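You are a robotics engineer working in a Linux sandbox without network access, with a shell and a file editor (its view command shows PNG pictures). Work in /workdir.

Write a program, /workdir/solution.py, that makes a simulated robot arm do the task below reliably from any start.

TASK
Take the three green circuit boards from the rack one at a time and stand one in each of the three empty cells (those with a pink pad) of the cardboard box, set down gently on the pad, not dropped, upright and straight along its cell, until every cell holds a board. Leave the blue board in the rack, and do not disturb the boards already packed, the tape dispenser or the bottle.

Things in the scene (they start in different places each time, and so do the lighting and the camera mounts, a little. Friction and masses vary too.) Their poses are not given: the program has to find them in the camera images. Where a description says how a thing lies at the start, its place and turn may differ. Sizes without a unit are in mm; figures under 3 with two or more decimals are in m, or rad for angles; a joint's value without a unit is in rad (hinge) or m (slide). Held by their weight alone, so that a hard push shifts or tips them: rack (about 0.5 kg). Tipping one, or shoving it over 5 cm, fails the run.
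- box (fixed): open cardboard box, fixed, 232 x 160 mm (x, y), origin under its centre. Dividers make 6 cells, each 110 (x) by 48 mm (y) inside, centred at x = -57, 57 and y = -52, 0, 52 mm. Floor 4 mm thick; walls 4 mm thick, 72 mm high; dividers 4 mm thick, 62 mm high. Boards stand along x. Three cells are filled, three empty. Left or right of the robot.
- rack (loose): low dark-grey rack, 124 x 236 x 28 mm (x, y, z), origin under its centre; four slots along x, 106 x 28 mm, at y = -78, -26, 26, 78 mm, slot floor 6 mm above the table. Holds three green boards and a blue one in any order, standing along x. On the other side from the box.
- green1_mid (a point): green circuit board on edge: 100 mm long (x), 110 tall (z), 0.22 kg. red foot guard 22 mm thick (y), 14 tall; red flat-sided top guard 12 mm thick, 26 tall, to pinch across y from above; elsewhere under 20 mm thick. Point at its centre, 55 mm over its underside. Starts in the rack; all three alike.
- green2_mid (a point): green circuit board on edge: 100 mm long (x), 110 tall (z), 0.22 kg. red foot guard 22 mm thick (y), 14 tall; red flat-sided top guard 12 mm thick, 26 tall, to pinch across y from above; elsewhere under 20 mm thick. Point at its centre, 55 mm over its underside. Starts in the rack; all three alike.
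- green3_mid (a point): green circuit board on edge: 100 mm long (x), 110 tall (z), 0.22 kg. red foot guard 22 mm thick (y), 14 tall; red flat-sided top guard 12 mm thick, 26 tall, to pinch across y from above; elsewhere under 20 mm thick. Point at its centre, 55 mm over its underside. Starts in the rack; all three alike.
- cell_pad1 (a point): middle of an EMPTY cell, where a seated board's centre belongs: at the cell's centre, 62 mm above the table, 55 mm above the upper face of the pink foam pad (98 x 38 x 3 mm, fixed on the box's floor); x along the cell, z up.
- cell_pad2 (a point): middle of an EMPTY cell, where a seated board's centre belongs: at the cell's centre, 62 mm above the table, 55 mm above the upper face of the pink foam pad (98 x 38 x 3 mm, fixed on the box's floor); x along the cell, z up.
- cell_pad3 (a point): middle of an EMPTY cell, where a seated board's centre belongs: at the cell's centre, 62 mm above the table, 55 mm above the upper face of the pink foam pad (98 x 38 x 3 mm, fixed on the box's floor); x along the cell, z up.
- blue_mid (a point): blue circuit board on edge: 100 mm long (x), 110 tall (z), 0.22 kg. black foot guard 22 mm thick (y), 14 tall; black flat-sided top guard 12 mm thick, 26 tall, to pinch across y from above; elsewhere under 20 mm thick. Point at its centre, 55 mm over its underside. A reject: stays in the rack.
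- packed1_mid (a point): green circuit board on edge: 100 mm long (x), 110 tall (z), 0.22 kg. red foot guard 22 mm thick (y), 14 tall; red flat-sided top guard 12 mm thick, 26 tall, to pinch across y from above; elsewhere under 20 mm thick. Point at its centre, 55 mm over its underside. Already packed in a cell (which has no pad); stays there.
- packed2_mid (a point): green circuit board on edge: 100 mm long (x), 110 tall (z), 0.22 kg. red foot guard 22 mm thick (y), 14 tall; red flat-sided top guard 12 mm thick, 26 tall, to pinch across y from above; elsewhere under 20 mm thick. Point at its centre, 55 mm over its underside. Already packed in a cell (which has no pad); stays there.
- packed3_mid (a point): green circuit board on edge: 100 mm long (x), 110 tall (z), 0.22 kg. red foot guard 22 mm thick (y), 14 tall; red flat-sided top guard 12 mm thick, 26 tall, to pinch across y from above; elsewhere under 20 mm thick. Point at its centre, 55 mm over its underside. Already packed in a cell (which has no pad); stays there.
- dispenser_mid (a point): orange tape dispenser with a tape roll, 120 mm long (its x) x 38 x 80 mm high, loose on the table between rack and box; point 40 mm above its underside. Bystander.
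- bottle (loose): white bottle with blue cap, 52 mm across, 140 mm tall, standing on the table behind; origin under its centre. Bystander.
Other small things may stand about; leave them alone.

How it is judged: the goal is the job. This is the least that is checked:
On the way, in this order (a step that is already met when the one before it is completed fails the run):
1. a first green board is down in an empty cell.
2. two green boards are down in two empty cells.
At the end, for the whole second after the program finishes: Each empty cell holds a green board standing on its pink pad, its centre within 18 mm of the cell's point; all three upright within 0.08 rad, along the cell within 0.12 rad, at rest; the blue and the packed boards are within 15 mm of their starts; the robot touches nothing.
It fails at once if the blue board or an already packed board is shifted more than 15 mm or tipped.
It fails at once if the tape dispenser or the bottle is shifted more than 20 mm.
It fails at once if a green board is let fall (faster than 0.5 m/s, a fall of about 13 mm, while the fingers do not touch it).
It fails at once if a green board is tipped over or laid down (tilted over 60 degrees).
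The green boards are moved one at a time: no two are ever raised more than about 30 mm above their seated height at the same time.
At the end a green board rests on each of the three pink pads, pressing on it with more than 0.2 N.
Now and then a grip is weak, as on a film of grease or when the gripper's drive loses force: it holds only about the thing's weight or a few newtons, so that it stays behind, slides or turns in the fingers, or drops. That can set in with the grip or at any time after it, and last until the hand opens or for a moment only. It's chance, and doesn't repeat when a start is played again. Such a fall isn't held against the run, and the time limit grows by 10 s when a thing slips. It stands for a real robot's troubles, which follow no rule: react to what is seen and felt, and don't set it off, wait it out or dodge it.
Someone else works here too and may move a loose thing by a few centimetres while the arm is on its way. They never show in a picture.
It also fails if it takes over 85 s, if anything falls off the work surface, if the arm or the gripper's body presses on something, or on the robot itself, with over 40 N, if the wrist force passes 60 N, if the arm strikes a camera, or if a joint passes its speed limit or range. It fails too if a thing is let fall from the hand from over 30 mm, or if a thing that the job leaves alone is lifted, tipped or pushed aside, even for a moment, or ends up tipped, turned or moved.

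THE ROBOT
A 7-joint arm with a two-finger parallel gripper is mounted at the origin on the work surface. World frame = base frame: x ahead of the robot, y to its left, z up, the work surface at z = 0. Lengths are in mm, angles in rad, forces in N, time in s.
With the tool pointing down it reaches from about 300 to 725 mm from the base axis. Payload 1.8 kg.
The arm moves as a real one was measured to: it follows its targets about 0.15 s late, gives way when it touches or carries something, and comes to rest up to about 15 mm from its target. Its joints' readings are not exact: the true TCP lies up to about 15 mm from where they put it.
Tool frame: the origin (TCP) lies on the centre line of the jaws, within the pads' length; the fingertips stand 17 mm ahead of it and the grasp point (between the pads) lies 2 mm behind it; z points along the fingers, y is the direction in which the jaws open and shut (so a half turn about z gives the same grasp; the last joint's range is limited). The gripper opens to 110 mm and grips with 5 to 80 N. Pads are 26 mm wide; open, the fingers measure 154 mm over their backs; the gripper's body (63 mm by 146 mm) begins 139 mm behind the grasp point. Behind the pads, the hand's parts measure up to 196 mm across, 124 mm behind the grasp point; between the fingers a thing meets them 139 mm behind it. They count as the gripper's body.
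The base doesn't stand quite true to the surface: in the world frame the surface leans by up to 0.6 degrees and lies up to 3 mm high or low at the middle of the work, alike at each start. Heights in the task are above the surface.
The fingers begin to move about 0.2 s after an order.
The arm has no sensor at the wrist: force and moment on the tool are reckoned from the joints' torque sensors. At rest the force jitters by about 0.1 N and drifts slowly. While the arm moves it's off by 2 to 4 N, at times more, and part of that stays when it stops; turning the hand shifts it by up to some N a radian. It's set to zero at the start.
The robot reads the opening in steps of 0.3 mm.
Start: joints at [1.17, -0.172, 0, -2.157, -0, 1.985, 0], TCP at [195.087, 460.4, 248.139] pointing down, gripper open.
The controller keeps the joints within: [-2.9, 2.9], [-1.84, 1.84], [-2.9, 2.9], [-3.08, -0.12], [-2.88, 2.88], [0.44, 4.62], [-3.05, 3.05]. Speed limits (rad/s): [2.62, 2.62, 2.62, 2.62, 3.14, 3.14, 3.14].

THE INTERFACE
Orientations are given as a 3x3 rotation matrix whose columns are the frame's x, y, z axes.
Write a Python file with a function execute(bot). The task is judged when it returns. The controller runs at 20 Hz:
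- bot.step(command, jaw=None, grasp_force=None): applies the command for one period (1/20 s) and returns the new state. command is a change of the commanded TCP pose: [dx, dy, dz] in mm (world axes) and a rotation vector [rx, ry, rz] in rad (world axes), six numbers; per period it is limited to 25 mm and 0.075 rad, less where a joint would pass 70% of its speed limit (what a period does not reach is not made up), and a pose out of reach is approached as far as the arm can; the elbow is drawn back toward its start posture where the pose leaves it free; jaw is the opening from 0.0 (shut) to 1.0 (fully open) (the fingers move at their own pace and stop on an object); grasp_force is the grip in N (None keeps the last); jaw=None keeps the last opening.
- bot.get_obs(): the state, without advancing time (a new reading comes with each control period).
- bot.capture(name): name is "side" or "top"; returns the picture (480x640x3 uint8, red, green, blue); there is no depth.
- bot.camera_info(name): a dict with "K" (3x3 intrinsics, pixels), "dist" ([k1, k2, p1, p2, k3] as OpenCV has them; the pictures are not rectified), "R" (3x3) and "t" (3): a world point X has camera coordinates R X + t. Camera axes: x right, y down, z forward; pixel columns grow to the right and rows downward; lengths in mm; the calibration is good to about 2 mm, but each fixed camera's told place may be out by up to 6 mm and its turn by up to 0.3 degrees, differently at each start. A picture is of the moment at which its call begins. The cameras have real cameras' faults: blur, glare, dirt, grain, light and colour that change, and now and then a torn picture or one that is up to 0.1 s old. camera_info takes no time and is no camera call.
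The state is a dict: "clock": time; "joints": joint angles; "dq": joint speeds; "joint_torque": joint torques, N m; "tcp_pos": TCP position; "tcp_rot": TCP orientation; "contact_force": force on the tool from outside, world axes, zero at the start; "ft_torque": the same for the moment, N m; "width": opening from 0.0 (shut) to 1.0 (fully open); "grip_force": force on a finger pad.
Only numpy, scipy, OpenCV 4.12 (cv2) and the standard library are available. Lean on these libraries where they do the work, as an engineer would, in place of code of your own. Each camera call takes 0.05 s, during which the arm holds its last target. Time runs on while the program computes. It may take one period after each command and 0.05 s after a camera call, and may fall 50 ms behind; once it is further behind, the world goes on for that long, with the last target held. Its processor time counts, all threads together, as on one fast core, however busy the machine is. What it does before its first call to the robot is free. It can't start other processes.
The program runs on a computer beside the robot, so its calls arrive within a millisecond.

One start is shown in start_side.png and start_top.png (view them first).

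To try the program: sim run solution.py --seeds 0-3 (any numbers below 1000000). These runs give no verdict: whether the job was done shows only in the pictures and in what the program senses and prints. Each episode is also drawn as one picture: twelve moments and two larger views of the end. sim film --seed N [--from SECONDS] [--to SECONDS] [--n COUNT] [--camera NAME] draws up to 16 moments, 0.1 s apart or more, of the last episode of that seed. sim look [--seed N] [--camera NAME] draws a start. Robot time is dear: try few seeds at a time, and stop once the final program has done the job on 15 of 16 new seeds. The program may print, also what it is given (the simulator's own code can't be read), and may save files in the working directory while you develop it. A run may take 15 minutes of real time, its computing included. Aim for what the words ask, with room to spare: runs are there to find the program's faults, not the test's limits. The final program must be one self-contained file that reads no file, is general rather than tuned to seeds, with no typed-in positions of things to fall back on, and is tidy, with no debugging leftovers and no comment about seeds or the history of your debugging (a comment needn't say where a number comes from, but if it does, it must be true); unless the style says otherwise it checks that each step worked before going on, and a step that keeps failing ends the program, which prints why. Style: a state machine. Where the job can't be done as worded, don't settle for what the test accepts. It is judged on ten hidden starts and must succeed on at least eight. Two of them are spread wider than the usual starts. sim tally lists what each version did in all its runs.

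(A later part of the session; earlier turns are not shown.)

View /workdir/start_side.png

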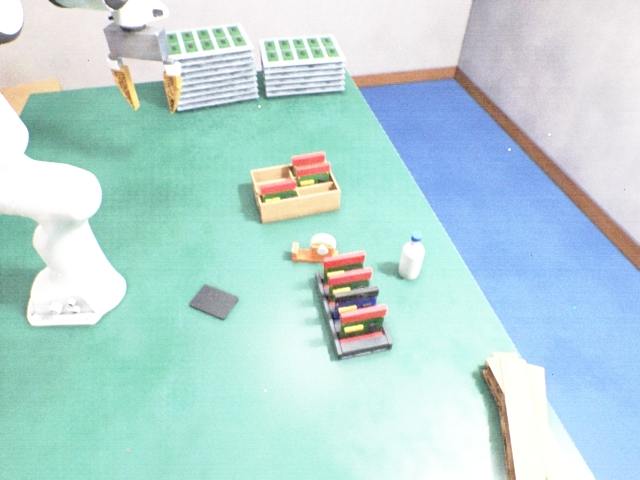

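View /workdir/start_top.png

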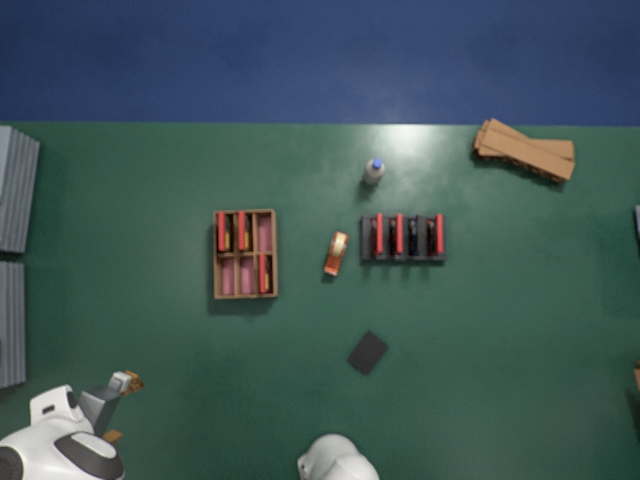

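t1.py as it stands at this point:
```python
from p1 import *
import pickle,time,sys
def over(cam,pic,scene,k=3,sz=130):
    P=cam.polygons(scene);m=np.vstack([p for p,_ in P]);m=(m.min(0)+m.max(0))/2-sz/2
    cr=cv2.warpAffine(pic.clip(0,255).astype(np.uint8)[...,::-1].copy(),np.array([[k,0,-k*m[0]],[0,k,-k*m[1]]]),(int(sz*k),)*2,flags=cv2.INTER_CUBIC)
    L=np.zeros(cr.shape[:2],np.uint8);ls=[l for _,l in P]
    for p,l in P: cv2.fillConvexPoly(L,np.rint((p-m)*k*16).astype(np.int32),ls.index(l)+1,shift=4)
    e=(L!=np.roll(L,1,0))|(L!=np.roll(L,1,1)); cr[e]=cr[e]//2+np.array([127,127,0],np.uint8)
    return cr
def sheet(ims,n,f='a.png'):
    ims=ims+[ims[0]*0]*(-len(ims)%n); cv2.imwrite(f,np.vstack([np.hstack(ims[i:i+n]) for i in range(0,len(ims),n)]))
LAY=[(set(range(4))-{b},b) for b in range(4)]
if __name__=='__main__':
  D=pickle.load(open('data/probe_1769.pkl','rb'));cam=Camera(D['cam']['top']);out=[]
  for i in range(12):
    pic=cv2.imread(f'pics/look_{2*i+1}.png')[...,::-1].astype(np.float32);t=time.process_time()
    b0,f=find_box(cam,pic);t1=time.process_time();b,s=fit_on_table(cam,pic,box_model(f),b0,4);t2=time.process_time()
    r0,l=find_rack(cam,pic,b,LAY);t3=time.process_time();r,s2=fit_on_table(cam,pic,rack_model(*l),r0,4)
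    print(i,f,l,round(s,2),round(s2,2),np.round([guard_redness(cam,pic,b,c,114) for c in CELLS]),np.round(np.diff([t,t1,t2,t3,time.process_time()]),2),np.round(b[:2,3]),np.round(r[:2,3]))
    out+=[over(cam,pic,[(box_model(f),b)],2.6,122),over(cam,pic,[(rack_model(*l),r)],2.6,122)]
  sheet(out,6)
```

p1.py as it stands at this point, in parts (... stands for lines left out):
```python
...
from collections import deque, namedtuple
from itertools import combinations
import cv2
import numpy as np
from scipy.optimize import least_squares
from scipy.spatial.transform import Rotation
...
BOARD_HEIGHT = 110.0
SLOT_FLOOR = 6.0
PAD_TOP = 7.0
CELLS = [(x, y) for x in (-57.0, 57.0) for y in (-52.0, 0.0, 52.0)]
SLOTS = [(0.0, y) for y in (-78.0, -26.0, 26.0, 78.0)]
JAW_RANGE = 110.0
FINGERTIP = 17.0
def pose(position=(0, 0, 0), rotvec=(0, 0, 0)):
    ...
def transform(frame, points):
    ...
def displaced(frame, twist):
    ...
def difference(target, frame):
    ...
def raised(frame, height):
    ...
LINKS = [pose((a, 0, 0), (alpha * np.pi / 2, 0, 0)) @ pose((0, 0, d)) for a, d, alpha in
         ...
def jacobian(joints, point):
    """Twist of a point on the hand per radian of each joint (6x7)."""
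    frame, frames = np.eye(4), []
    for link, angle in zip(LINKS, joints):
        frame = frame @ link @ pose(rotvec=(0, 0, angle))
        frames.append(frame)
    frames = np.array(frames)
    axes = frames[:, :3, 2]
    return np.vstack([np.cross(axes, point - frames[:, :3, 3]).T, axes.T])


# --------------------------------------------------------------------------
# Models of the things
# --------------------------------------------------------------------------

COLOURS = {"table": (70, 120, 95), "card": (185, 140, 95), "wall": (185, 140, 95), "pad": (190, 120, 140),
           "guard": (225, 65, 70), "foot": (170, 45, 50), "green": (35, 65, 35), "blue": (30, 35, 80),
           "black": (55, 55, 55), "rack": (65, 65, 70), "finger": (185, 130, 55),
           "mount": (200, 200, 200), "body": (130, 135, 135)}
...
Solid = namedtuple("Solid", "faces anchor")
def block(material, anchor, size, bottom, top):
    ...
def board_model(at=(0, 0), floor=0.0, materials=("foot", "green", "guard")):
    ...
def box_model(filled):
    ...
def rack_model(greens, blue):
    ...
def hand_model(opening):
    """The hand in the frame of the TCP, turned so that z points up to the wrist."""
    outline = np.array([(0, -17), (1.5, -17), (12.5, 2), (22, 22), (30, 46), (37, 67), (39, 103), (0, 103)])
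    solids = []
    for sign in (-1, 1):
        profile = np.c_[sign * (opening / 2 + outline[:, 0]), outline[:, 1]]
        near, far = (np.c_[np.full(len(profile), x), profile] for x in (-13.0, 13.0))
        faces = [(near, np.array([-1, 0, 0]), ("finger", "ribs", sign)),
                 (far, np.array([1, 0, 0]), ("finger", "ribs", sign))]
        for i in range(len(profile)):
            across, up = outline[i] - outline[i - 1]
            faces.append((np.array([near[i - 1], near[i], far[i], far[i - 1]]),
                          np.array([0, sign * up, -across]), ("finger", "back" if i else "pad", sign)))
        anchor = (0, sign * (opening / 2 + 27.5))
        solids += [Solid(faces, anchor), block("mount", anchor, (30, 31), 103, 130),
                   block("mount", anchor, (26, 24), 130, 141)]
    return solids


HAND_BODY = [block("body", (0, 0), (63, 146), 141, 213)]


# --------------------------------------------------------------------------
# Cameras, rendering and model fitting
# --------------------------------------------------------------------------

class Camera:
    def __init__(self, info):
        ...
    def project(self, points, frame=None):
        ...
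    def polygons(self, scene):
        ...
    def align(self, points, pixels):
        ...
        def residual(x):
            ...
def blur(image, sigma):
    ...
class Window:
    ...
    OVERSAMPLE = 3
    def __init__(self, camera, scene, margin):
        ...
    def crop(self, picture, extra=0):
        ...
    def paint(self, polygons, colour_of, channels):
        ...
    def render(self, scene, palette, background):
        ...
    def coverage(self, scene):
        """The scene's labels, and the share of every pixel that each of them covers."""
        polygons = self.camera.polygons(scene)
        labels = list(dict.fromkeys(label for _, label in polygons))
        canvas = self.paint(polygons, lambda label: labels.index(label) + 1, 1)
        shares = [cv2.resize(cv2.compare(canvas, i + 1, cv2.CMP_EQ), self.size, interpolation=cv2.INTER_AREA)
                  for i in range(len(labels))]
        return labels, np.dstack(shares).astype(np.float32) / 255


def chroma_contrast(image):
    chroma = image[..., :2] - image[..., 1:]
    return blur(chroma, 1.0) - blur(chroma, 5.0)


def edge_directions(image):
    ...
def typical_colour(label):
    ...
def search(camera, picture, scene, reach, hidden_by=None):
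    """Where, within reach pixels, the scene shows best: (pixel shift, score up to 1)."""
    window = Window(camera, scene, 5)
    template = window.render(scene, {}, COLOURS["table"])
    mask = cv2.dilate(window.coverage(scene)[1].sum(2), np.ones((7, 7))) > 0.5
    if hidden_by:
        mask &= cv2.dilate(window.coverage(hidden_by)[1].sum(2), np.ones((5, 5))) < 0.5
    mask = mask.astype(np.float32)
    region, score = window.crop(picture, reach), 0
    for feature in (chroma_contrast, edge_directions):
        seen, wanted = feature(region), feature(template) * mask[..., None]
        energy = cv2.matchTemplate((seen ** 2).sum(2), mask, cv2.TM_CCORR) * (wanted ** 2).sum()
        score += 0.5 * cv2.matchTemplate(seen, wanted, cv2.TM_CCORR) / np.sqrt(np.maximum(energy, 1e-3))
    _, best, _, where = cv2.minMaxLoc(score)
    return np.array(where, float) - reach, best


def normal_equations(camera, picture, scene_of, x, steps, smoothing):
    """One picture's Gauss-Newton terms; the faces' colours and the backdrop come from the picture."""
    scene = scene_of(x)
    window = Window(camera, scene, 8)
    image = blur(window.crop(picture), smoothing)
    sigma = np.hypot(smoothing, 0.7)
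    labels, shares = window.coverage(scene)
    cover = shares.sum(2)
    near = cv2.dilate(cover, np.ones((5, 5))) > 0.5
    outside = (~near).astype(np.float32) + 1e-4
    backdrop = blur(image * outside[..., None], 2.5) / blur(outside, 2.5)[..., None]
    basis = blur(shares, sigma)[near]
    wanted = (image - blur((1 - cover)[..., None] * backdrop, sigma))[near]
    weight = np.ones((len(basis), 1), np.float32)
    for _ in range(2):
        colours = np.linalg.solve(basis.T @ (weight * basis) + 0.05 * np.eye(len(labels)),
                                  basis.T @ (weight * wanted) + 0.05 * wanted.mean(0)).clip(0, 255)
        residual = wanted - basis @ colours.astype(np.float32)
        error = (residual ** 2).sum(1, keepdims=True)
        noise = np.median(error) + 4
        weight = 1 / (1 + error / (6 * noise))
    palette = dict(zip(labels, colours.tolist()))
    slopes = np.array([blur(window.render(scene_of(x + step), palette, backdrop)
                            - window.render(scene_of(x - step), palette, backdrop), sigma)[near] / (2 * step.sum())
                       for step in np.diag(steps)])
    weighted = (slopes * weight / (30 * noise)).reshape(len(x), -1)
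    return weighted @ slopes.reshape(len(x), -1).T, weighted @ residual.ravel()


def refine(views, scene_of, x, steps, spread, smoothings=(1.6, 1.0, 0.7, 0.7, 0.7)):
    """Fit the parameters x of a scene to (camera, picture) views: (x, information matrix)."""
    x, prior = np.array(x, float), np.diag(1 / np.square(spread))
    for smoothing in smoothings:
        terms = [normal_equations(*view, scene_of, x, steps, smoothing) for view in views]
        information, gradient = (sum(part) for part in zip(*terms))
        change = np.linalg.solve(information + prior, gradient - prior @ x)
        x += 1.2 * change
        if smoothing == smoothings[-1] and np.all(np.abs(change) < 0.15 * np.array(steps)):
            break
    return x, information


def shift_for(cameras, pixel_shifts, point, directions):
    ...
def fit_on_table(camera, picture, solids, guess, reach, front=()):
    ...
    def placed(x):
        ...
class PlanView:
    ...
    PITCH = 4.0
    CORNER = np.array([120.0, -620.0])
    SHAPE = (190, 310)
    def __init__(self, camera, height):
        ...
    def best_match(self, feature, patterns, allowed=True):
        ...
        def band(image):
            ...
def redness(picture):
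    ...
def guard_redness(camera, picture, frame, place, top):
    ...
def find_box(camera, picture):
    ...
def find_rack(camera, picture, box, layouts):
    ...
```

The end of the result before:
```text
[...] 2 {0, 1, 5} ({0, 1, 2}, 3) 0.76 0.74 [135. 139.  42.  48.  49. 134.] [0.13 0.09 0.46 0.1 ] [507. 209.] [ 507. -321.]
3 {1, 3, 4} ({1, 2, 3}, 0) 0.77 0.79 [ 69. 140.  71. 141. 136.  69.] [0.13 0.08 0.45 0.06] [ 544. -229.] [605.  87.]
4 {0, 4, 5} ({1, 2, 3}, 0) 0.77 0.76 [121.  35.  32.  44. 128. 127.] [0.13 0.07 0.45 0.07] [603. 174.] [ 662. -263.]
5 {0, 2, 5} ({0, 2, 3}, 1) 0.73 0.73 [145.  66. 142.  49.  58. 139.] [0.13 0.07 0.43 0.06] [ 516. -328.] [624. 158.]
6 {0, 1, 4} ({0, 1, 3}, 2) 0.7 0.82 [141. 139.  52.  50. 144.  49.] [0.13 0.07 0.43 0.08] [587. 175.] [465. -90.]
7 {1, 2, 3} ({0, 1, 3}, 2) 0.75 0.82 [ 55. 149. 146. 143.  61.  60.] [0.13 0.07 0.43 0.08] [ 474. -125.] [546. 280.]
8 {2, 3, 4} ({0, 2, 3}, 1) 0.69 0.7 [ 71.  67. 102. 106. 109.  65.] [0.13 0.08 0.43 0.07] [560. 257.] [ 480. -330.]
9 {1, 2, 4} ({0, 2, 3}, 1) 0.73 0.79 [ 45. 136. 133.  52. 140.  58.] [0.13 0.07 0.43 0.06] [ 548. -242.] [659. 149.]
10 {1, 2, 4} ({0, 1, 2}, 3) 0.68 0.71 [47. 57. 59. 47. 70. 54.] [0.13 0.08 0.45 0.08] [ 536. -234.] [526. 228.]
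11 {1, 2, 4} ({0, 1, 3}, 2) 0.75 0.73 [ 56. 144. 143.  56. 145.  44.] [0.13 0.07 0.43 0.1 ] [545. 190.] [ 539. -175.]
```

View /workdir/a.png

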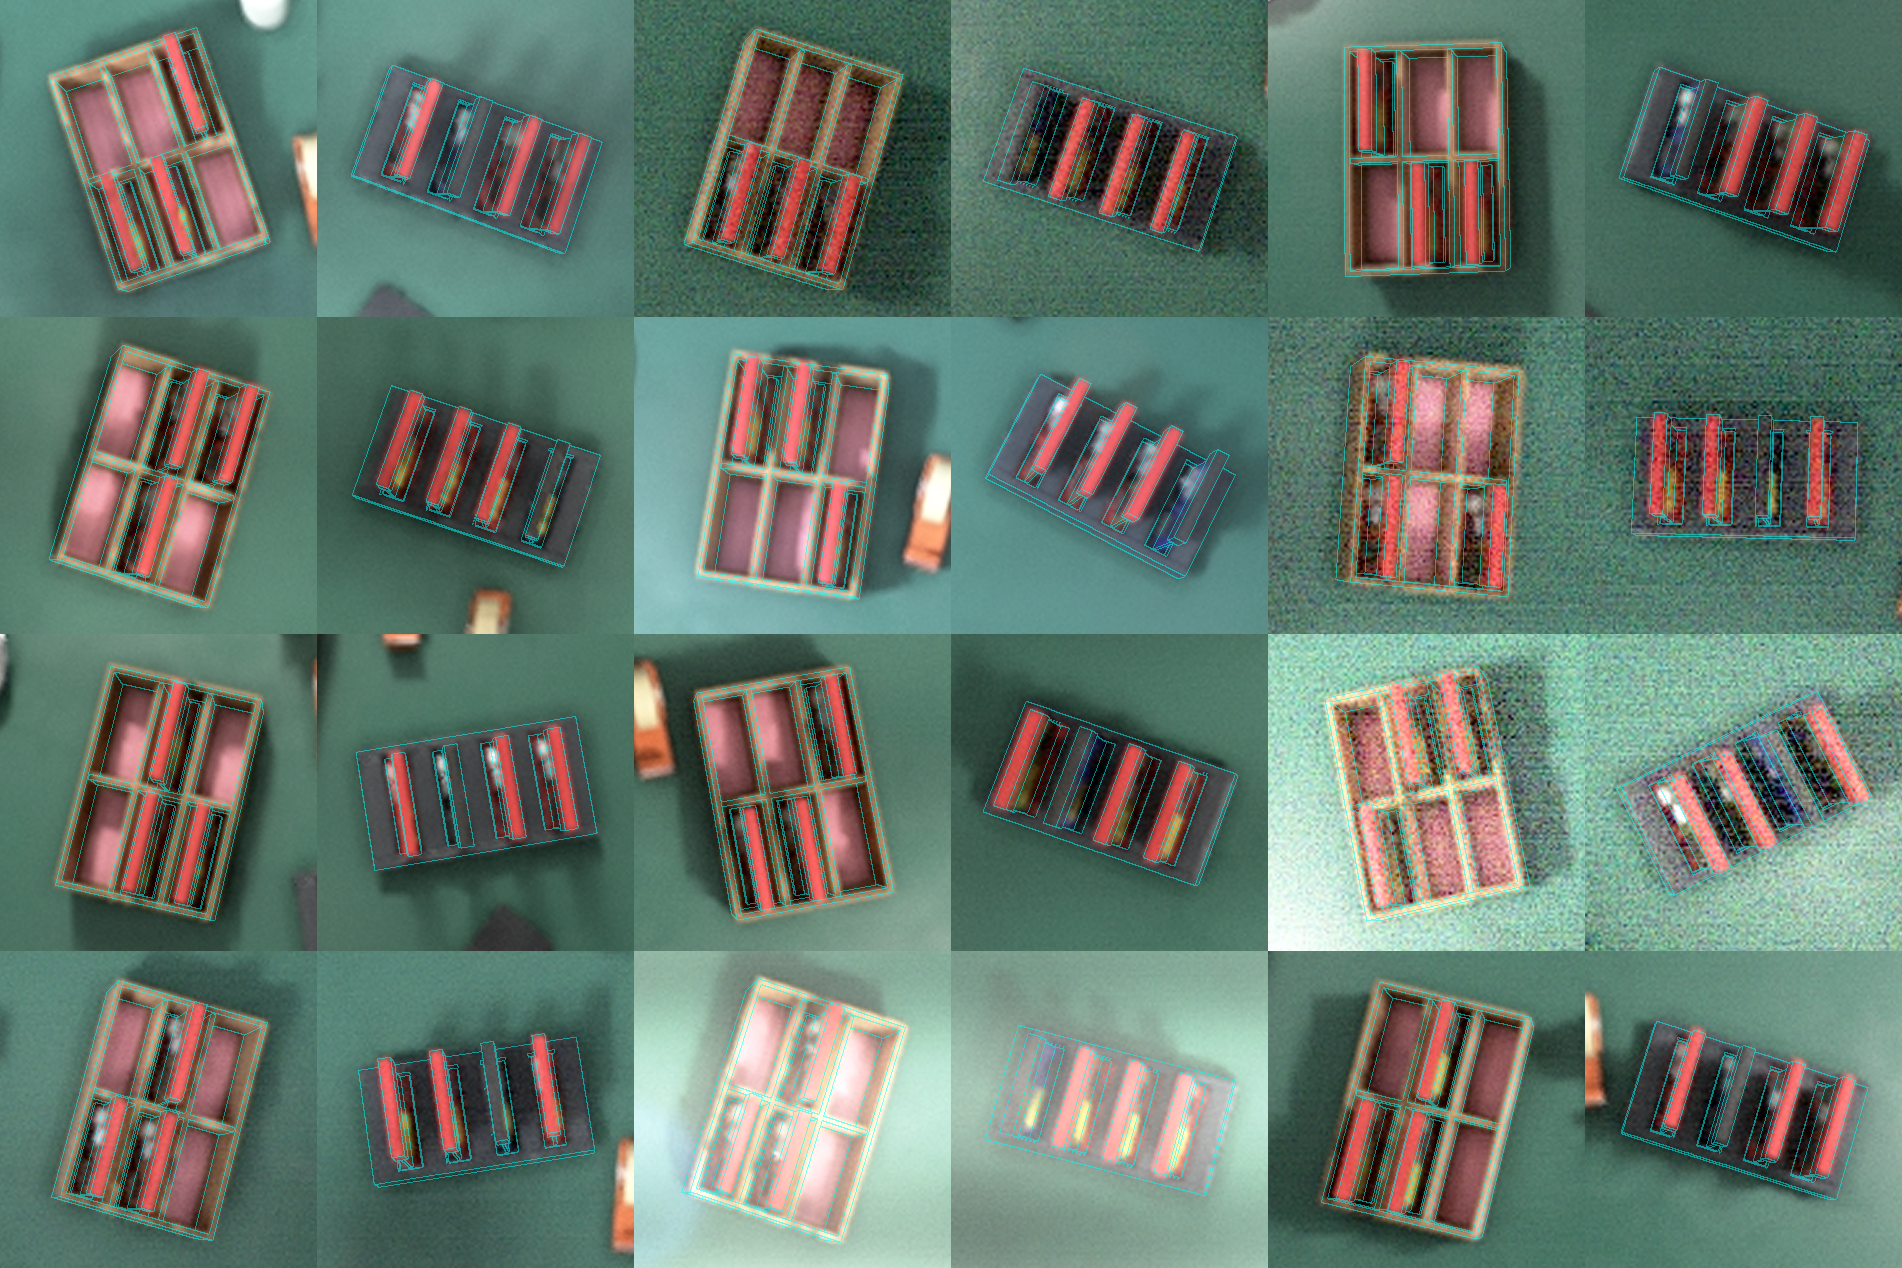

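```bash
cd /workdir; cat > p2.py <<'E'


def board_evidence(views, model_of, frame, present, index):
    """How much better the pictures match with a board at the place index than without."""
    return sum(sign * search(*view, [(model_of(boards), frame)], 2)[1]
               for view in views for sign, boards in ((1, present | {index}), (-1, present - {index})))


# --------------------------------------------------------------------------
# Where the hand really is
# --------------------------------------------------------------------------

def reported_pose(state):
    """The TCP by the joint readings, in the axes of hand_model."""
    frame = pose(state["tcp_pos"])
    frame[:3, :3] = np.array(state["tcp_rot"]) * (1, -1, -1)
    return frame


class Calibration:
    """Least-squares estimate of the joints' zero errors and of the base's pose in the cameras' frame."""
    SPREAD = np.array([0.006] * 7 + [6.0] * 3 + [0.005] * 3)
    SIGHTING_NOISE = np.array([0.8] * 3 + [0.008] * 3)

    def __init__(self):
        self.information = np.diag(self.SPREAD ** -2.0)
        self.evidence = np.zeros(len(self.SPREAD))
        self.errors = np.zeros(len(self.SPREAD))

    @staticmethod
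    def sensitivity(state):
        base = np.eye(6)
        base[:3, 3:] = np.cross(np.eye(3), state["tcp_pos"]).T
        return np.hstack([jacobian(state["joints"], state["tcp_pos"]), base])

    def hand(self, state):
        return displaced(reported_pose(state), self.sensitivity(state) @ self.errors)

    def add(self, state, seen, information):
        covariance = np.linalg.inv(information + 1e-6 * np.eye(6)) + np.diag(self.SIGHTING_NOISE ** 2)
        sensitivity = self.sensitivity(state)
        weighted = sensitivity.T @ np.linalg.inv(covariance)
        self.information += weighted @ sensitivity
        self.evidence += weighted @ difference(seen, reported_pose(state))
        self.errors = np.linalg.solve(self.information, self.evidence)


def fit_hand(views, guess, opening, reach):
    """The empty hand's pose from both cameras: (pose, information matrix, worse of the match scores)."""
    fingers = hand_model(opening)
    shifts, scores = zip(*(search(*view, [(fingers, guess)], reach, [(HAND_BODY, guess)]) for view in views))
    start = shift_for([camera for camera, _ in views], shifts, guess[:3, 3], np.eye(3))

    def scene_of(x):
        return [(fingers, displaced(guess, x)), (HAND_BODY, displaced(guess, x))]

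    x, information = refine(views, scene_of, [*start, 0, 0, 0], [1.2] * 3 + [0.012] * 3, [30] * 3 + [0.02] * 3)
    return displaced(guess, x), information, min(scores)
E
cat p1.py p2.py > per.py; sed -i 's/from p1/from per/' t1.py
cat > t2.py <<'E'
from t1 import *
np.set_printoptions(precision=1,suppress=True,linewidth=200)
out=[];S=np.array([1,1,1,1e3,1e3,1e3])
for f in ['probe_33863','probe_1769','probe_19084','ctl']:
    D=pickle.load(open(f'data/{f}.pkl','rb'));cams=[Camera(D['cam'][n]) for n in('top','side')]
    V=lambda i:[(c,np.mean(D['shots'][i][1][n],0).astype(np.float32)) for c,n in zip(cams,('top','side'))]
    v=V(0);b,fl=find_box(*v[0]);b,_=fit_on_table(*v[0],box_model(fl),b,4);r,l=find_rack(*v[0],b,LAY);r,_=fit_on_table(*v[0],rack_model(*l),r,4)
    bs,s1=fit_on_table(*v[1],box_model(fl),b,10);rs,s2=fit_on_table(*v[1],rack_model(*l),r,10)
    print(f,s1,s2,difference(bs,b)*S,difference(rs,r)*S)
    if f!='ctl':out+=[over(*v[1],[(box_model(fl),bs)],2.2,145),over(*v[1],[(rack_model(*l),rs)],2.2,145)]
    P=[(x,y,70) for x in(-40,40) for y in(-40,40)]
    cams[1].align(np.vstack([transform(b,P),transform(r,P)]),cams[1].project(np.vstack([transform(bs,P),transform(rs,P)])))
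    print(fl,np.array([board_evidence(v,box_model,b,fl,i) for i in range(6)])*100)
    cal=Calibration();M=[]
    for i in ((1,3,4) if f!='ctl' else (1,)):
        o=D['shots'][i][0];t=time.process_time();h,inf,s=fit_hand(V(i),reported_pose(o),o['width']*110,14)
        print(i,round(s,2),difference(h,reported_pose(o))*S,np.sqrt(np.diag(np.linalg.inv(inf)))*S,'innov',difference(h,cal.hand(o))*S,round(time.process_time()-t,2));cal.add(o,h,inf);M.append((o,h))
        out+=[over(*w,[(hand_model(o['width']*110),h),(HAND_BODY,h)],2.2,145) for w in V(i)]
    print(cal.errors*np.r_[[1e3]*7,1,1,1,[1e3]*3])
    for i in ((2,5,6) if f!='ctl' else (2,)):
        o=D['shots'][i][0];g=cal.hand(o);fm=hand_model(o['width']*110);sc=lambda x:[(fm,displaced(g,x)),(HAND_BODY,displaced(g,x))]
        x,_=refine(V(i)[1:],sc,np.zeros(6),[1.2]*3+[.012]*3,[3]*3+[.01]*3);print(' vertical',i,x*S)
sheet(out,6)
E
OPENBLAS_NUM_THREADS=1 python3 t2.py
```

View /workdir/a.png

```text
probe_33863 0.7756060361862183 0.791965901851654 [  3.3 -13.4   0.    0.    0.   -3. ] [  5.  -14.7   0.    0.    0.   -6.5]
{1, 2, 3} [-17.   18.5  15.2  18.1 -15.2 -17. ]
1 0.7 [-3.8 10.  -2.8 -9.4 -8.  21.7] [0.6 0.9 0.8 5.5 4.6 4.2] innov [-3.8 10.  -2.8 -9.4 -8.  21.7] 0.17
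3 0.5 [-4.7 10.5 -1.5  4.5 -4.2 18.6] [0.7 0.9 0.7 6.  5.  4.4] innov [-3.1  1.   0.4 11.7 -1.4  2.8] 0.14
4 0.41 [ -7.1   9.4   1.7 -13.3   3.1  20.3] [0.8 0.9 0.8 7.3 5.5 5.3] innov [-5.  -0.6  3.1 -7.   5.8  8. ] 0.14
[-1.   1.2  0.7 -0.5 -5.3  2.3 -7.3 -4.8  8.8 -1.4 -4.7 -1.9 -0.7]
 vertical 2 [-1.7  2.8 -0.9  0.8  9.1 -1.4]
 vertical 5 [  3.3   1.7  -2.5   0.4 -12.1  11.5]
 vertical 6 [  4.5   8.   -0.5  13.2 -11.4 -12.3]
probe_1769 0.7902318239212036 0.7521799802780151 [-1.   3.4  0.   0.   0.   3. ] [-1.2  4.2  0.   0.   0.   2.2]
{0, 1, 2} [ 17.5  16.5   5.8 -12.3 -11.1 -10.5]
1 0.58 [ 4.8  4.7 -5.1  0.3 -6.9 15.2] [0.6 0.7 0.7 5.2 4.3 3.8] innov [ 4.8  4.7 -5.1  0.3 -6.9 15.2] 0.16
3 0.49 [ 4.   2.9 -2.2  0.6  5.4 17.6] [0.6 0.7 0.6 4.8 4.6 3.7] innov [-1.9 -0.7  2.3  3.7  8.2  9.3] 0.11
4 0.44 [ 2.4  0.7  1.9 -9.7  6.3 21.3] [0.6 0.6 0.7 5.4 4.4 5.2] innov [-3.  -1.1  4.3 -1.1  7.3 14.9] 0.17
[-1.3  4.5  2.6  2.5 -2.6  4.  -5.5  2.4  1.2 -1.2 -6.2  1.5 -0.9]
 vertical 2 [-3.   1.7 -0.6 -5.5 -4.3 -4.4]
 vertical 5 [  3.1   2.3  -0.1  17.9 -23.4 -15.6]
 vertical 6 [  4.9  10.1  -5.4  20.6 -19.6 -17.5]
probe_19084 0.8198212385177612 0.7892704010009766 [ 0.6 -0.9  0.   0.   0.  -7.4] [ -0.6   3.4   0.    0.    0.  -12.1]
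{0, 1, 5} [ 20.1  13.3 -21.4 -10.7 -16.8  20.9]
1 0.58 [  2.   -0.2  -7.7  -4.6 -21.4   4.2] [0.5 0.6 0.5 3.8 3.5 2.9] innov [  2.   -0.2  -7.7  -4.6 -21.4   4.2] 0.16
3 0.35 [  1.8  -1.7  -5.4   2.  -14.4   7.4] [0.5 0.6 0.5 4.  4.1 3. ] innov [-0.  -0.9  1.6  5.9 -8.4  4.6] 0.17
4 0.65 [  0.2  -3.   -0.7   7.  -10.    2.1] [0.5 0.5 0.5 4.6 4.2 4.2] innov [-1.4  0.2  4.7 14.3 -0.7  1.8] 0.18
[-2.6 -0.8  3.4  0.8  0.7  5.  -0.4  0.7 -2.8 -8.4 -7.5 -3.5 -1.8]
 vertical 2 [ -2.6   1.3  -1.3  -5.5   3.6 -10.3]
 vertical 5 [  4.9   9.7  -3.2  11.  -20.1 -12.9]
 vertical 6 [ 2.9  8.  -0.6 22.7 -4.3 -3.7]
ctl 0.8198212385177612 0.7892704010009766 [ 0.6 -0.9  0.   0.   0.  -7.4] [ -0.6   3.4   0.    0.    0.  -12.1]
{0, 1, 5} [ 20.1  13.3 -21.4 -10.7 -16.8  20.9]
1 0.74 [  4.1  -3.1  -2.4  -5.9 -56.7  -7.4] [0.2 0.3 0.3 2.1 2.3 2.1] innov [  4.1  -3.1  -2.4  -5.9 -56.7  -7.4] 0.21
[ -2.   -7.2  -0.4   5.1  -0.4  11.   -0.5   3.7  -1.1 -15.3  -0.8  -4.1  -1.4]
 vertical 2 [  3.8  12.2  -4.8 -26.5   8.4   3. ]
```

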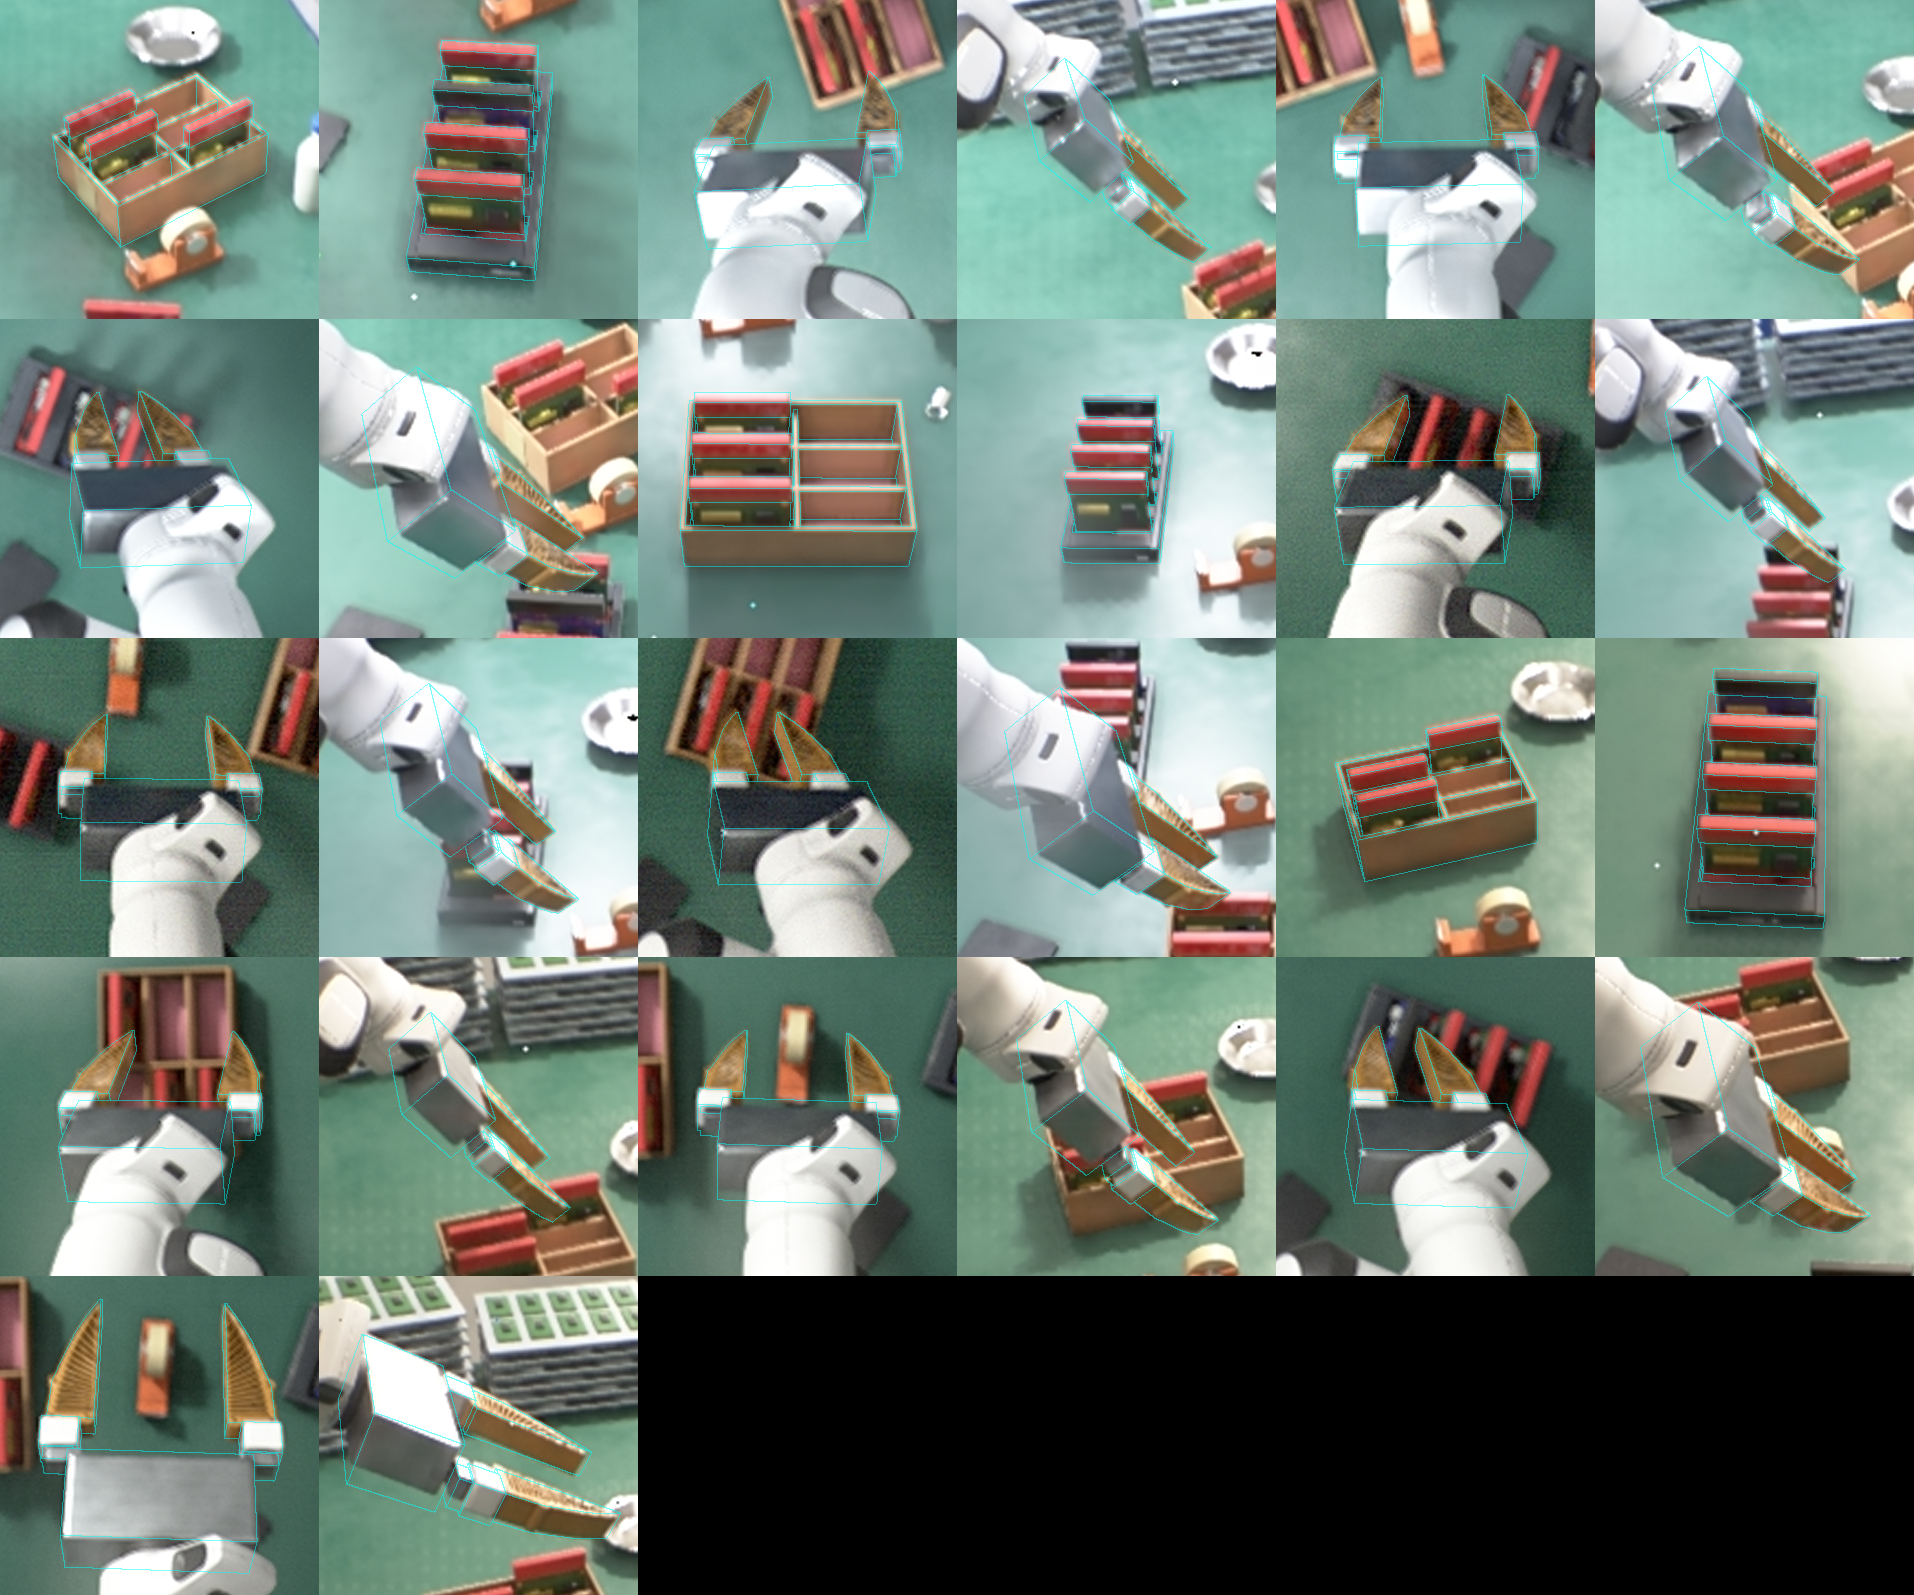

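```bash
cd /workdir; python3 - <<'E'
s=open('p1.py').read()
s=s.replace("def normal_equations(camera, picture, scene_of, x, steps, smoothing):","def normal_equations(camera, picture, scene_of, x, steps, smoothing, hidden_by):")
s=s.replace("""    basis = blur(shares, sigma)[near]
""","""    near &= window.clear_of(hidden_by)
    basis = blur(shares, sigma)[near]
""")
s=s.replace("""    if hidden_by:
        mask &= cv2.dilate(window.coverage(hidden_by)[1].sum(2), np.ones((5, 5))) < 0.5
    mask = mask.astype(np.float32)
""","""    mask = (mask & window.clear_of(hidden_by)).astype(np.float32)
""")
s=s.replace("""        return labels, np.dstack(shares).astype(np.float32) / 255
""","""        return labels, np.dstack(shares).astype(np.float32) / 255

    def clear_of(self, scene):
        if not scene:
            return True
        canvas = cv2.resize(self.paint(self.camera.polygons(scene), lambda label: 255, 1), self.size)
        return cv2.dilate(canvas, np.ones((5, 5))) == 0
""")
s=s.replace("def refine(views, scene_of, x, steps, spread, smoothings=(1.6, 1.0, 0.7, 0.7, 0.7)):","def refine(views, scene_of, x, steps, spread, hidden_by=None, smoothings=(1.6, 1.0, 0.7, 0.7, 0.7, 0.7)):")
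s=s.replace("x, steps, smoothing) for view","x, steps, smoothing, hidden_by) for view")
s=s.replace("""HAND_BODY = [block("body", (0, 0), (63, 146), 141, 213)]""","""HAND_BODY = [block("body", (0, 0), (50, 146), 141, 213)]
WRIST = [block("body", (0, 0), (130, 160), 230, 330)]""")
open('p1.py','w').write(s)
s=open('p2.py').read()
s=s.replace("[0.012] * 3, [30] * 3 + [0.02] * 3)","[0.012] * 3,\n                            [30] * 3 + [0.02] * 3, [(WRIST, guess)])").replace("[6.0] * 3 + [0.005] * 3","[6.0] * 3 + [0.008] * 3")
s=s.replace('np.cross(np.eye(3), state["tcp_pos"]).T','np.cross(np.eye(3), np.subtract(state["tcp_pos"], (500, 0, 0))).T')
open('p2.py','w').write(s)
E
cat p1.py p2.py > per.py
cat > t3.py <<'E'
from t1 import *
np.set_printoptions(precision=1,suppress=True,linewidth=200)
N='bx bw bl bz0 bz1 mw mt0 mt1 mz0 mz1 fw fin fback fx fstag cw ct0 ct1 cstag'.split()
G=np.array([0,50,146,141,213,30,12,43,103,130,26,0,0,0,0,26,15.5,39.5,0.])
def model(opening,g):
    bx,bw,bl,bz0,bz1,mw,mt0,mt1,mz0,mz1,fw,fin,fb,fx,fs,cw,ct0,ct1,cs=g
    outline = np.array([(fin, -17), (1.5+fin, -17), (12.5+fb, 2), (22+fb, 22), (30+fb, 46), (37+fb, 67), (39+fb, mz0), (fin, mz0)])
    solids = []
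    for sign in (-1, 1):
        profile = np.c_[sign * (opening / 2 + outline[:, 0]), outline[:, 1]]
        near, far = (np.c_[np.full(len(profile), x+fx+sign*fs), profile] for x in (-fw/2, fw/2))
        faces = [(near, np.array([-1, 0, 0]), ("finger", "ribs", sign)),(far, np.array([1, 0, 0]), ("finger", "ribs", sign))]
        for i in range(len(profile)):
            across, up = outline[i] - outline[i - 1]
            faces.append((np.array([near[i - 1], near[i], far[i], far[i - 1]]),np.array([0, sign * up, -across]), ("finger", "back" if i else "pad", sign)))
        a=(0,sign*50)
        solids += [Solid(faces,a),Solid(block("mount",(fx+sign*fs,sign*(opening+mt0+mt1)/2),(mw,mt1-mt0),mz0,mz1).faces,a),Solid(block("rack",(sign*cs,sign*(opening+ct0+ct1)/2),(cw,ct1-ct0),mz1,bz0).faces,a)]
    return solids,[block("body",(bx,0),(bw,bl),bz0,bz1)]
M=[]
for f in ['probe_33863','probe_1769','probe_19084','ctl']:
    D=pickle.load(open(f'data/{f}.pkl','rb'));cams=[Camera(D['cam'][n]) for n in('top','side')]
    V=lambda i:[(c,np.mean(D['shots'][i][1][n],0).astype(np.float32)) for c,n in zip(cams,('top','side'))]
    for i in range(1,len(D['shots'])):
        o=D['shots'][i][0];w=o['width']*110
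        for v in (V(i) if i in(1,3,4) else V(i)[1:]):
            g=reported_pose(o);sh,s=search(*v,[(hand_model(w),g)],14,[(HAND_BODY,g)])
            M.append([v,w,displaced(g,np.r_[shift_for([v[0]],[sh],g[:3,3],np.eye(3)),0,0,0]),np.zeros(6)])
pr=np.diag(1/np.square([4]*3+[.012]*3))
for it in range(9):
    A=np.eye(len(G))*.05;b=np.zeros(len(G));K=[]
    for m in M:
        v,w,g,x=m
        H,gr=normal_equations(*v,lambda y:[(s,displaced(g,y[:6])) for s in model(w,y[6:])],np.r_[x,G],[1.2]*3+[.012]*3+[1.]*len(G),1.3 if it<3 else .6,[(WRIST,g)])
        Hi=np.linalg.inv(H[:6,:6]+pr);g0=gr[:6]-pr@x;A+=H[6:,6:]-H[6:,:6]@Hi@H[:6,6:];b+=gr[6:]-H[6:,:6]@Hi@g0;K.append((Hi,g0,H[:6,6:]))
    d=np.linalg.solve(A,b);G+=d
    for m,(Hi,g0,B) in zip(M,K):m[3]+=Hi@(g0-B@d)
    if it>6:print(dict(zip(N,G.round(1).tolist())))
sheet([over(*v,[(s,displaced(g,x)) for s in model(w,G)],3,150) for v,w,g,x in M[-12:]],4)
E
OPENBLAS_NUM_THREADS=1 python3 t3.py
```

View /workdir/a.png

```text
{'bx': 0.5, 'bw': 45.5, 'bl': 146.9, 'bz0': 141.5, 'bz1': 211.3, 'mw': 27.0, 'mt0': 11.8, 'mt1': 42.8, 'mz0': 102.6, 'mz1': 127.0, 'fw': 23.5, 'fin': -0.3, 'fback': 1.2, 'fx': 0.5, 'fstag': -0.4, 'cw': 20.7, 'ct0': 6.0, 'ct1': 37.6, 'cstag': -0.9}
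{'bx': 0.7, 'bw': 45.5, 'bl': 146.8, 'bz0': 141.4, 'bz1': 211.2, 'mw': 27.0, 'mt0': 11.7, 'mt1': 42.8, 'mz0': 102.6, 'mz1': 126.8, 'fw': 23.5, 'fin': -0.3, 'fback': 1.3, 'fx': 0.8, 'fstag': -0.4, 'cw': 20.7, 'ct0': 5.8, 'ct1': 37.2, 'cstag': -0.9}
```

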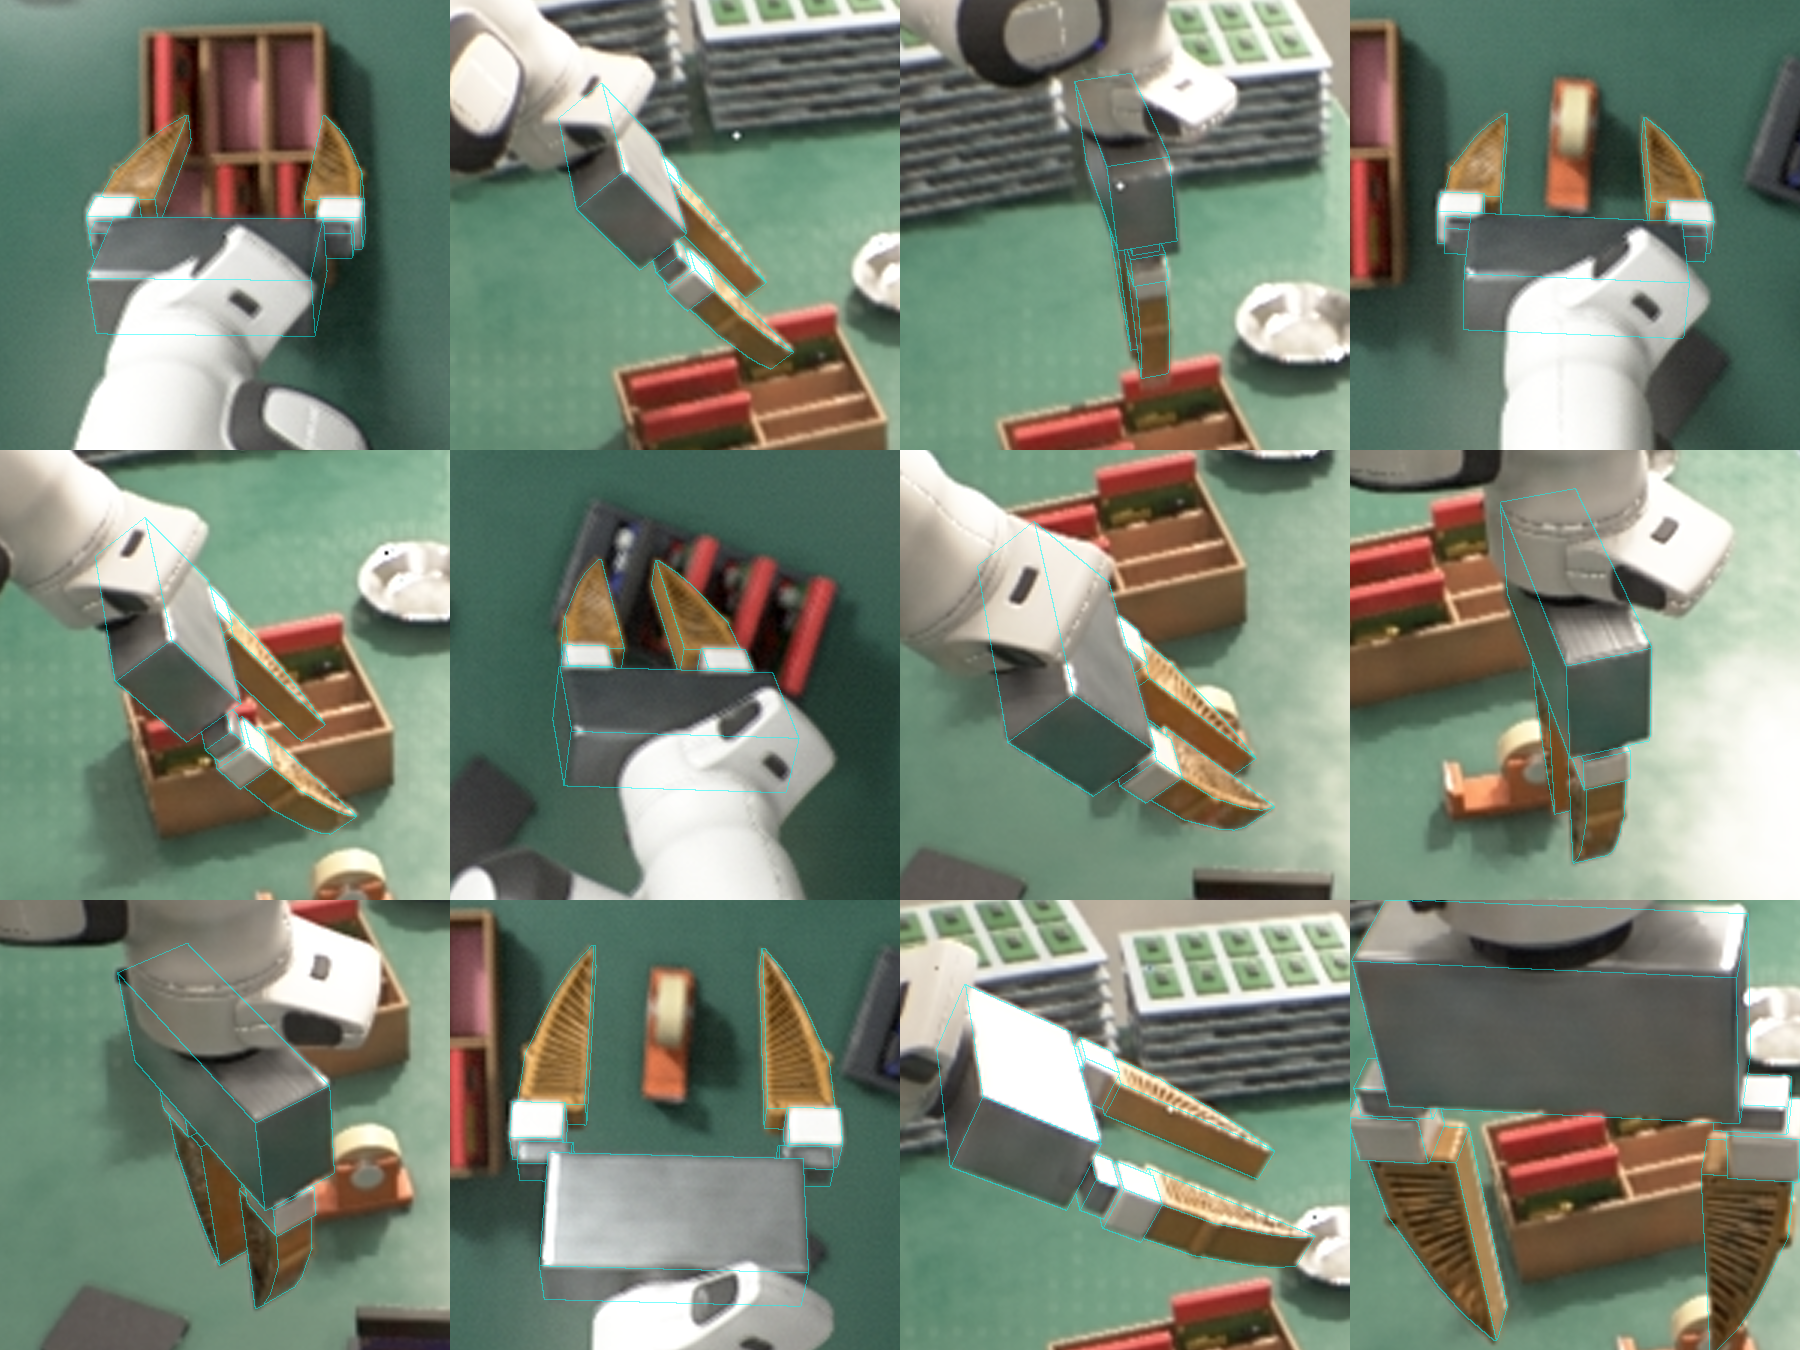

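```bash
cd /workdir; python3 - <<'E'
s=open('p1.py').read()
s=s.replace("(50, 146), 141, 213","(46, 146), 141, 211").replace("(-13.0, 13.0)","(-12.0, 12.0)")
s=s.replace("(12.5, 2), (22, 22), (30, 46), (37, 67), (39, 103)","(13.5, 2), (23, 22), (31, 46), (38, 67), (40, 103)")
s=s.replace("(30, 31), 103, 130","(27, 31), 103, 127").replace('block("mount", anchor, (26, 24), 130, 141)','block("slide", anchor, (21, 21), 127, 141)')
s=s.replace('"body": (130','"slide": (130, 135, 135), "body": (130')
open('p1.py','w').write(s)
E
cat p1.py p2.py > per.py; sed -i 's/\[3\]\*3+\[.01\]\*3)/[2]*3+[.01]*3,[(WRIST,g)])/' t2.py; OPENBLAS_NUM_THREADS=1 python3 t2.py
```

```text
probe_33863 0.7756060361862183 0.791965901851654 [  3.3 -13.4   0.    0.    0.   -3. ] [  5.  -14.7   0.    0.    0.   -6.5]
{1, 2, 3} [-17.   18.5  15.2  18.1 -15.2 -17. ]
1 0.71 [-5.   9.4 -0.2  8.5  8.8  5. ] [0.4 0.4 0.4 3.2 3.3 2.4] innov [-5.   9.4 -0.2  8.5  8.8  5. ] 0.14
3 0.55 [-5.3  9.4  0.2  3.3 13.4 -0.7] [0.3 0.3 0.3 2.7 3.2 1.8] innov [-2.1  0.4  0.4  0.2 10.5 -5. ] 0.11
4 0.42 [-4.4 10.1 -0.1 -1.6 -0.8 -0.5] [0.5 0.5 0.5 4.4 4.5 3.5] innov [-0.   0.5 -0.1 -3.4 -7.4 -0.7] 0.14
[ 2.4  1.2  1.2 -2.4  1.4  1.1  0.1 -4.5  7.8  1.6  1.   3.  -2.6]
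 vertical 2 [-2.1  1.1  1.1 17.9  7.4 15.8]
 vertical 5 [ 1.3  1.6  0.4  3.2 -6.8  6.7]
 vertical 6 [ 2.4  4.3  2.4  7.  -4.4 -4.7]
probe_1769 0.7902318239212036 0.7521799802780151 [-1.   3.4  0.   0.   0.   3. ] [-1.2  4.2  0.   0.   0.   2.2]
{0, 1, 2} [ 17.5  16.5   5.8 -12.3 -11.1 -10.5]
1 0.64 [ 4.1  3.7 -2.1  8.2  2.9  0.9] [0.3 0.3 0.3 2.8 2.5 2. ] innov [ 4.1  3.7 -2.1  8.2  2.9  0.9] 0.14
3 0.51 [ 5.   2.6 -1.5  1.8 -2.1  5.6] [0.3 0.3 0.3 2.5 2.5 1.7] innov [ 0.6 -0.3  0.6 -1.3 -2.6  6.2] 0.14
4 0.44 [ 5.2  1.6 -0.4 -2.4 -7.3  6.9] [0.3 0.3 0.3 2.9 3.1 2.1] innov [-0.1 -0.1  1.3 -2.  -6.6  6.5] 0.11
[ 0.9  0.6  1.4  1.   1.5  3.  -0.2  3.8  1.2 -2.3 -1.4  0.7  0.6]
 vertical 2 [-3.2  1.9 -0.2  8.5 14.1 -3.9]
 vertical 5 [ 1.9  4.1  4.3 23.8 -7.1  4.1]
 vertical 6 [ 2.3  4.2  1.9 16.9 -9.5  7.8]
probe_19084 0.8198212385177612 0.7892704010009766 [ 0.6 -0.9  0.   0.   0.  -7.4] [ -0.6   3.4   0.    0.    0.  -12.1]
{0, 1, 5} [ 20.1  13.3 -21.4 -10.7 -16.8  20.9]
1 0.61 [-0.7 -1.  -3.4  3.4  6.2  0.7] [0.3 0.4 0.3 2.8 2.3 1.8] innov [-0.7 -1.  -3.4  3.4  6.2  0.7] 0.13
3 0.38 [ 1.3 -2.5 -3.2 -5.7 -1.3  2.6] [0.2 0.2 0.2 2.1 2.1 1.4] innov [ 1.9 -1.9  0.3 -7.7 -5.8  2.6] 0.15
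4 0.66 [ 1.3 -3.4 -0.9 -6.  -7.4  0.8] [0.2 0.2 0.2 2.2 2.  1.9] innov [-0.3 -0.3  1.8 -4.  -8.2 -1.1] 0.11
[-0.7  2.4  2.6  1.4  2.   2.9  0.7 -0.2 -3.6 -2.9 -3.5  0.2  2. ]
 vertical 2 [-2.3  0.6  0.2  6.5  3.5  3.4]
 vertical 5 [ 1.5  3.3  4.  20.6 -3.6 -0.7]
 vertical 6 [ 1.8  3.8  3.1 19.8 -7.6  0.6]
ctl 0.8198212385177612 0.7892704010009766 [ 0.6 -0.9  0.   0.   0.  -7.4] [ -0.6   3.4   0.    0.    0.  -12.1]
{0, 1, 5} [ 20.1  13.3 -21.4 -10.7 -16.8  20.9]
1 0.75 [ 1.1 -2.3 -2.8  8.1 -9.  -6.6] [0.2 0.3 0.2 1.4 1.5 1.5] innov [ 1.1 -2.3 -2.8  8.1 -9.  -6.6] 0.19
[-0.9 -0.3 -1.5  0.2  1.5  1.4  1.5  1.9 -0.1 -3.6  2.3 -2.7 -1.5]
 vertical 2 [  7.5   9.4   0.   11.8 -18.7   6.2]
```

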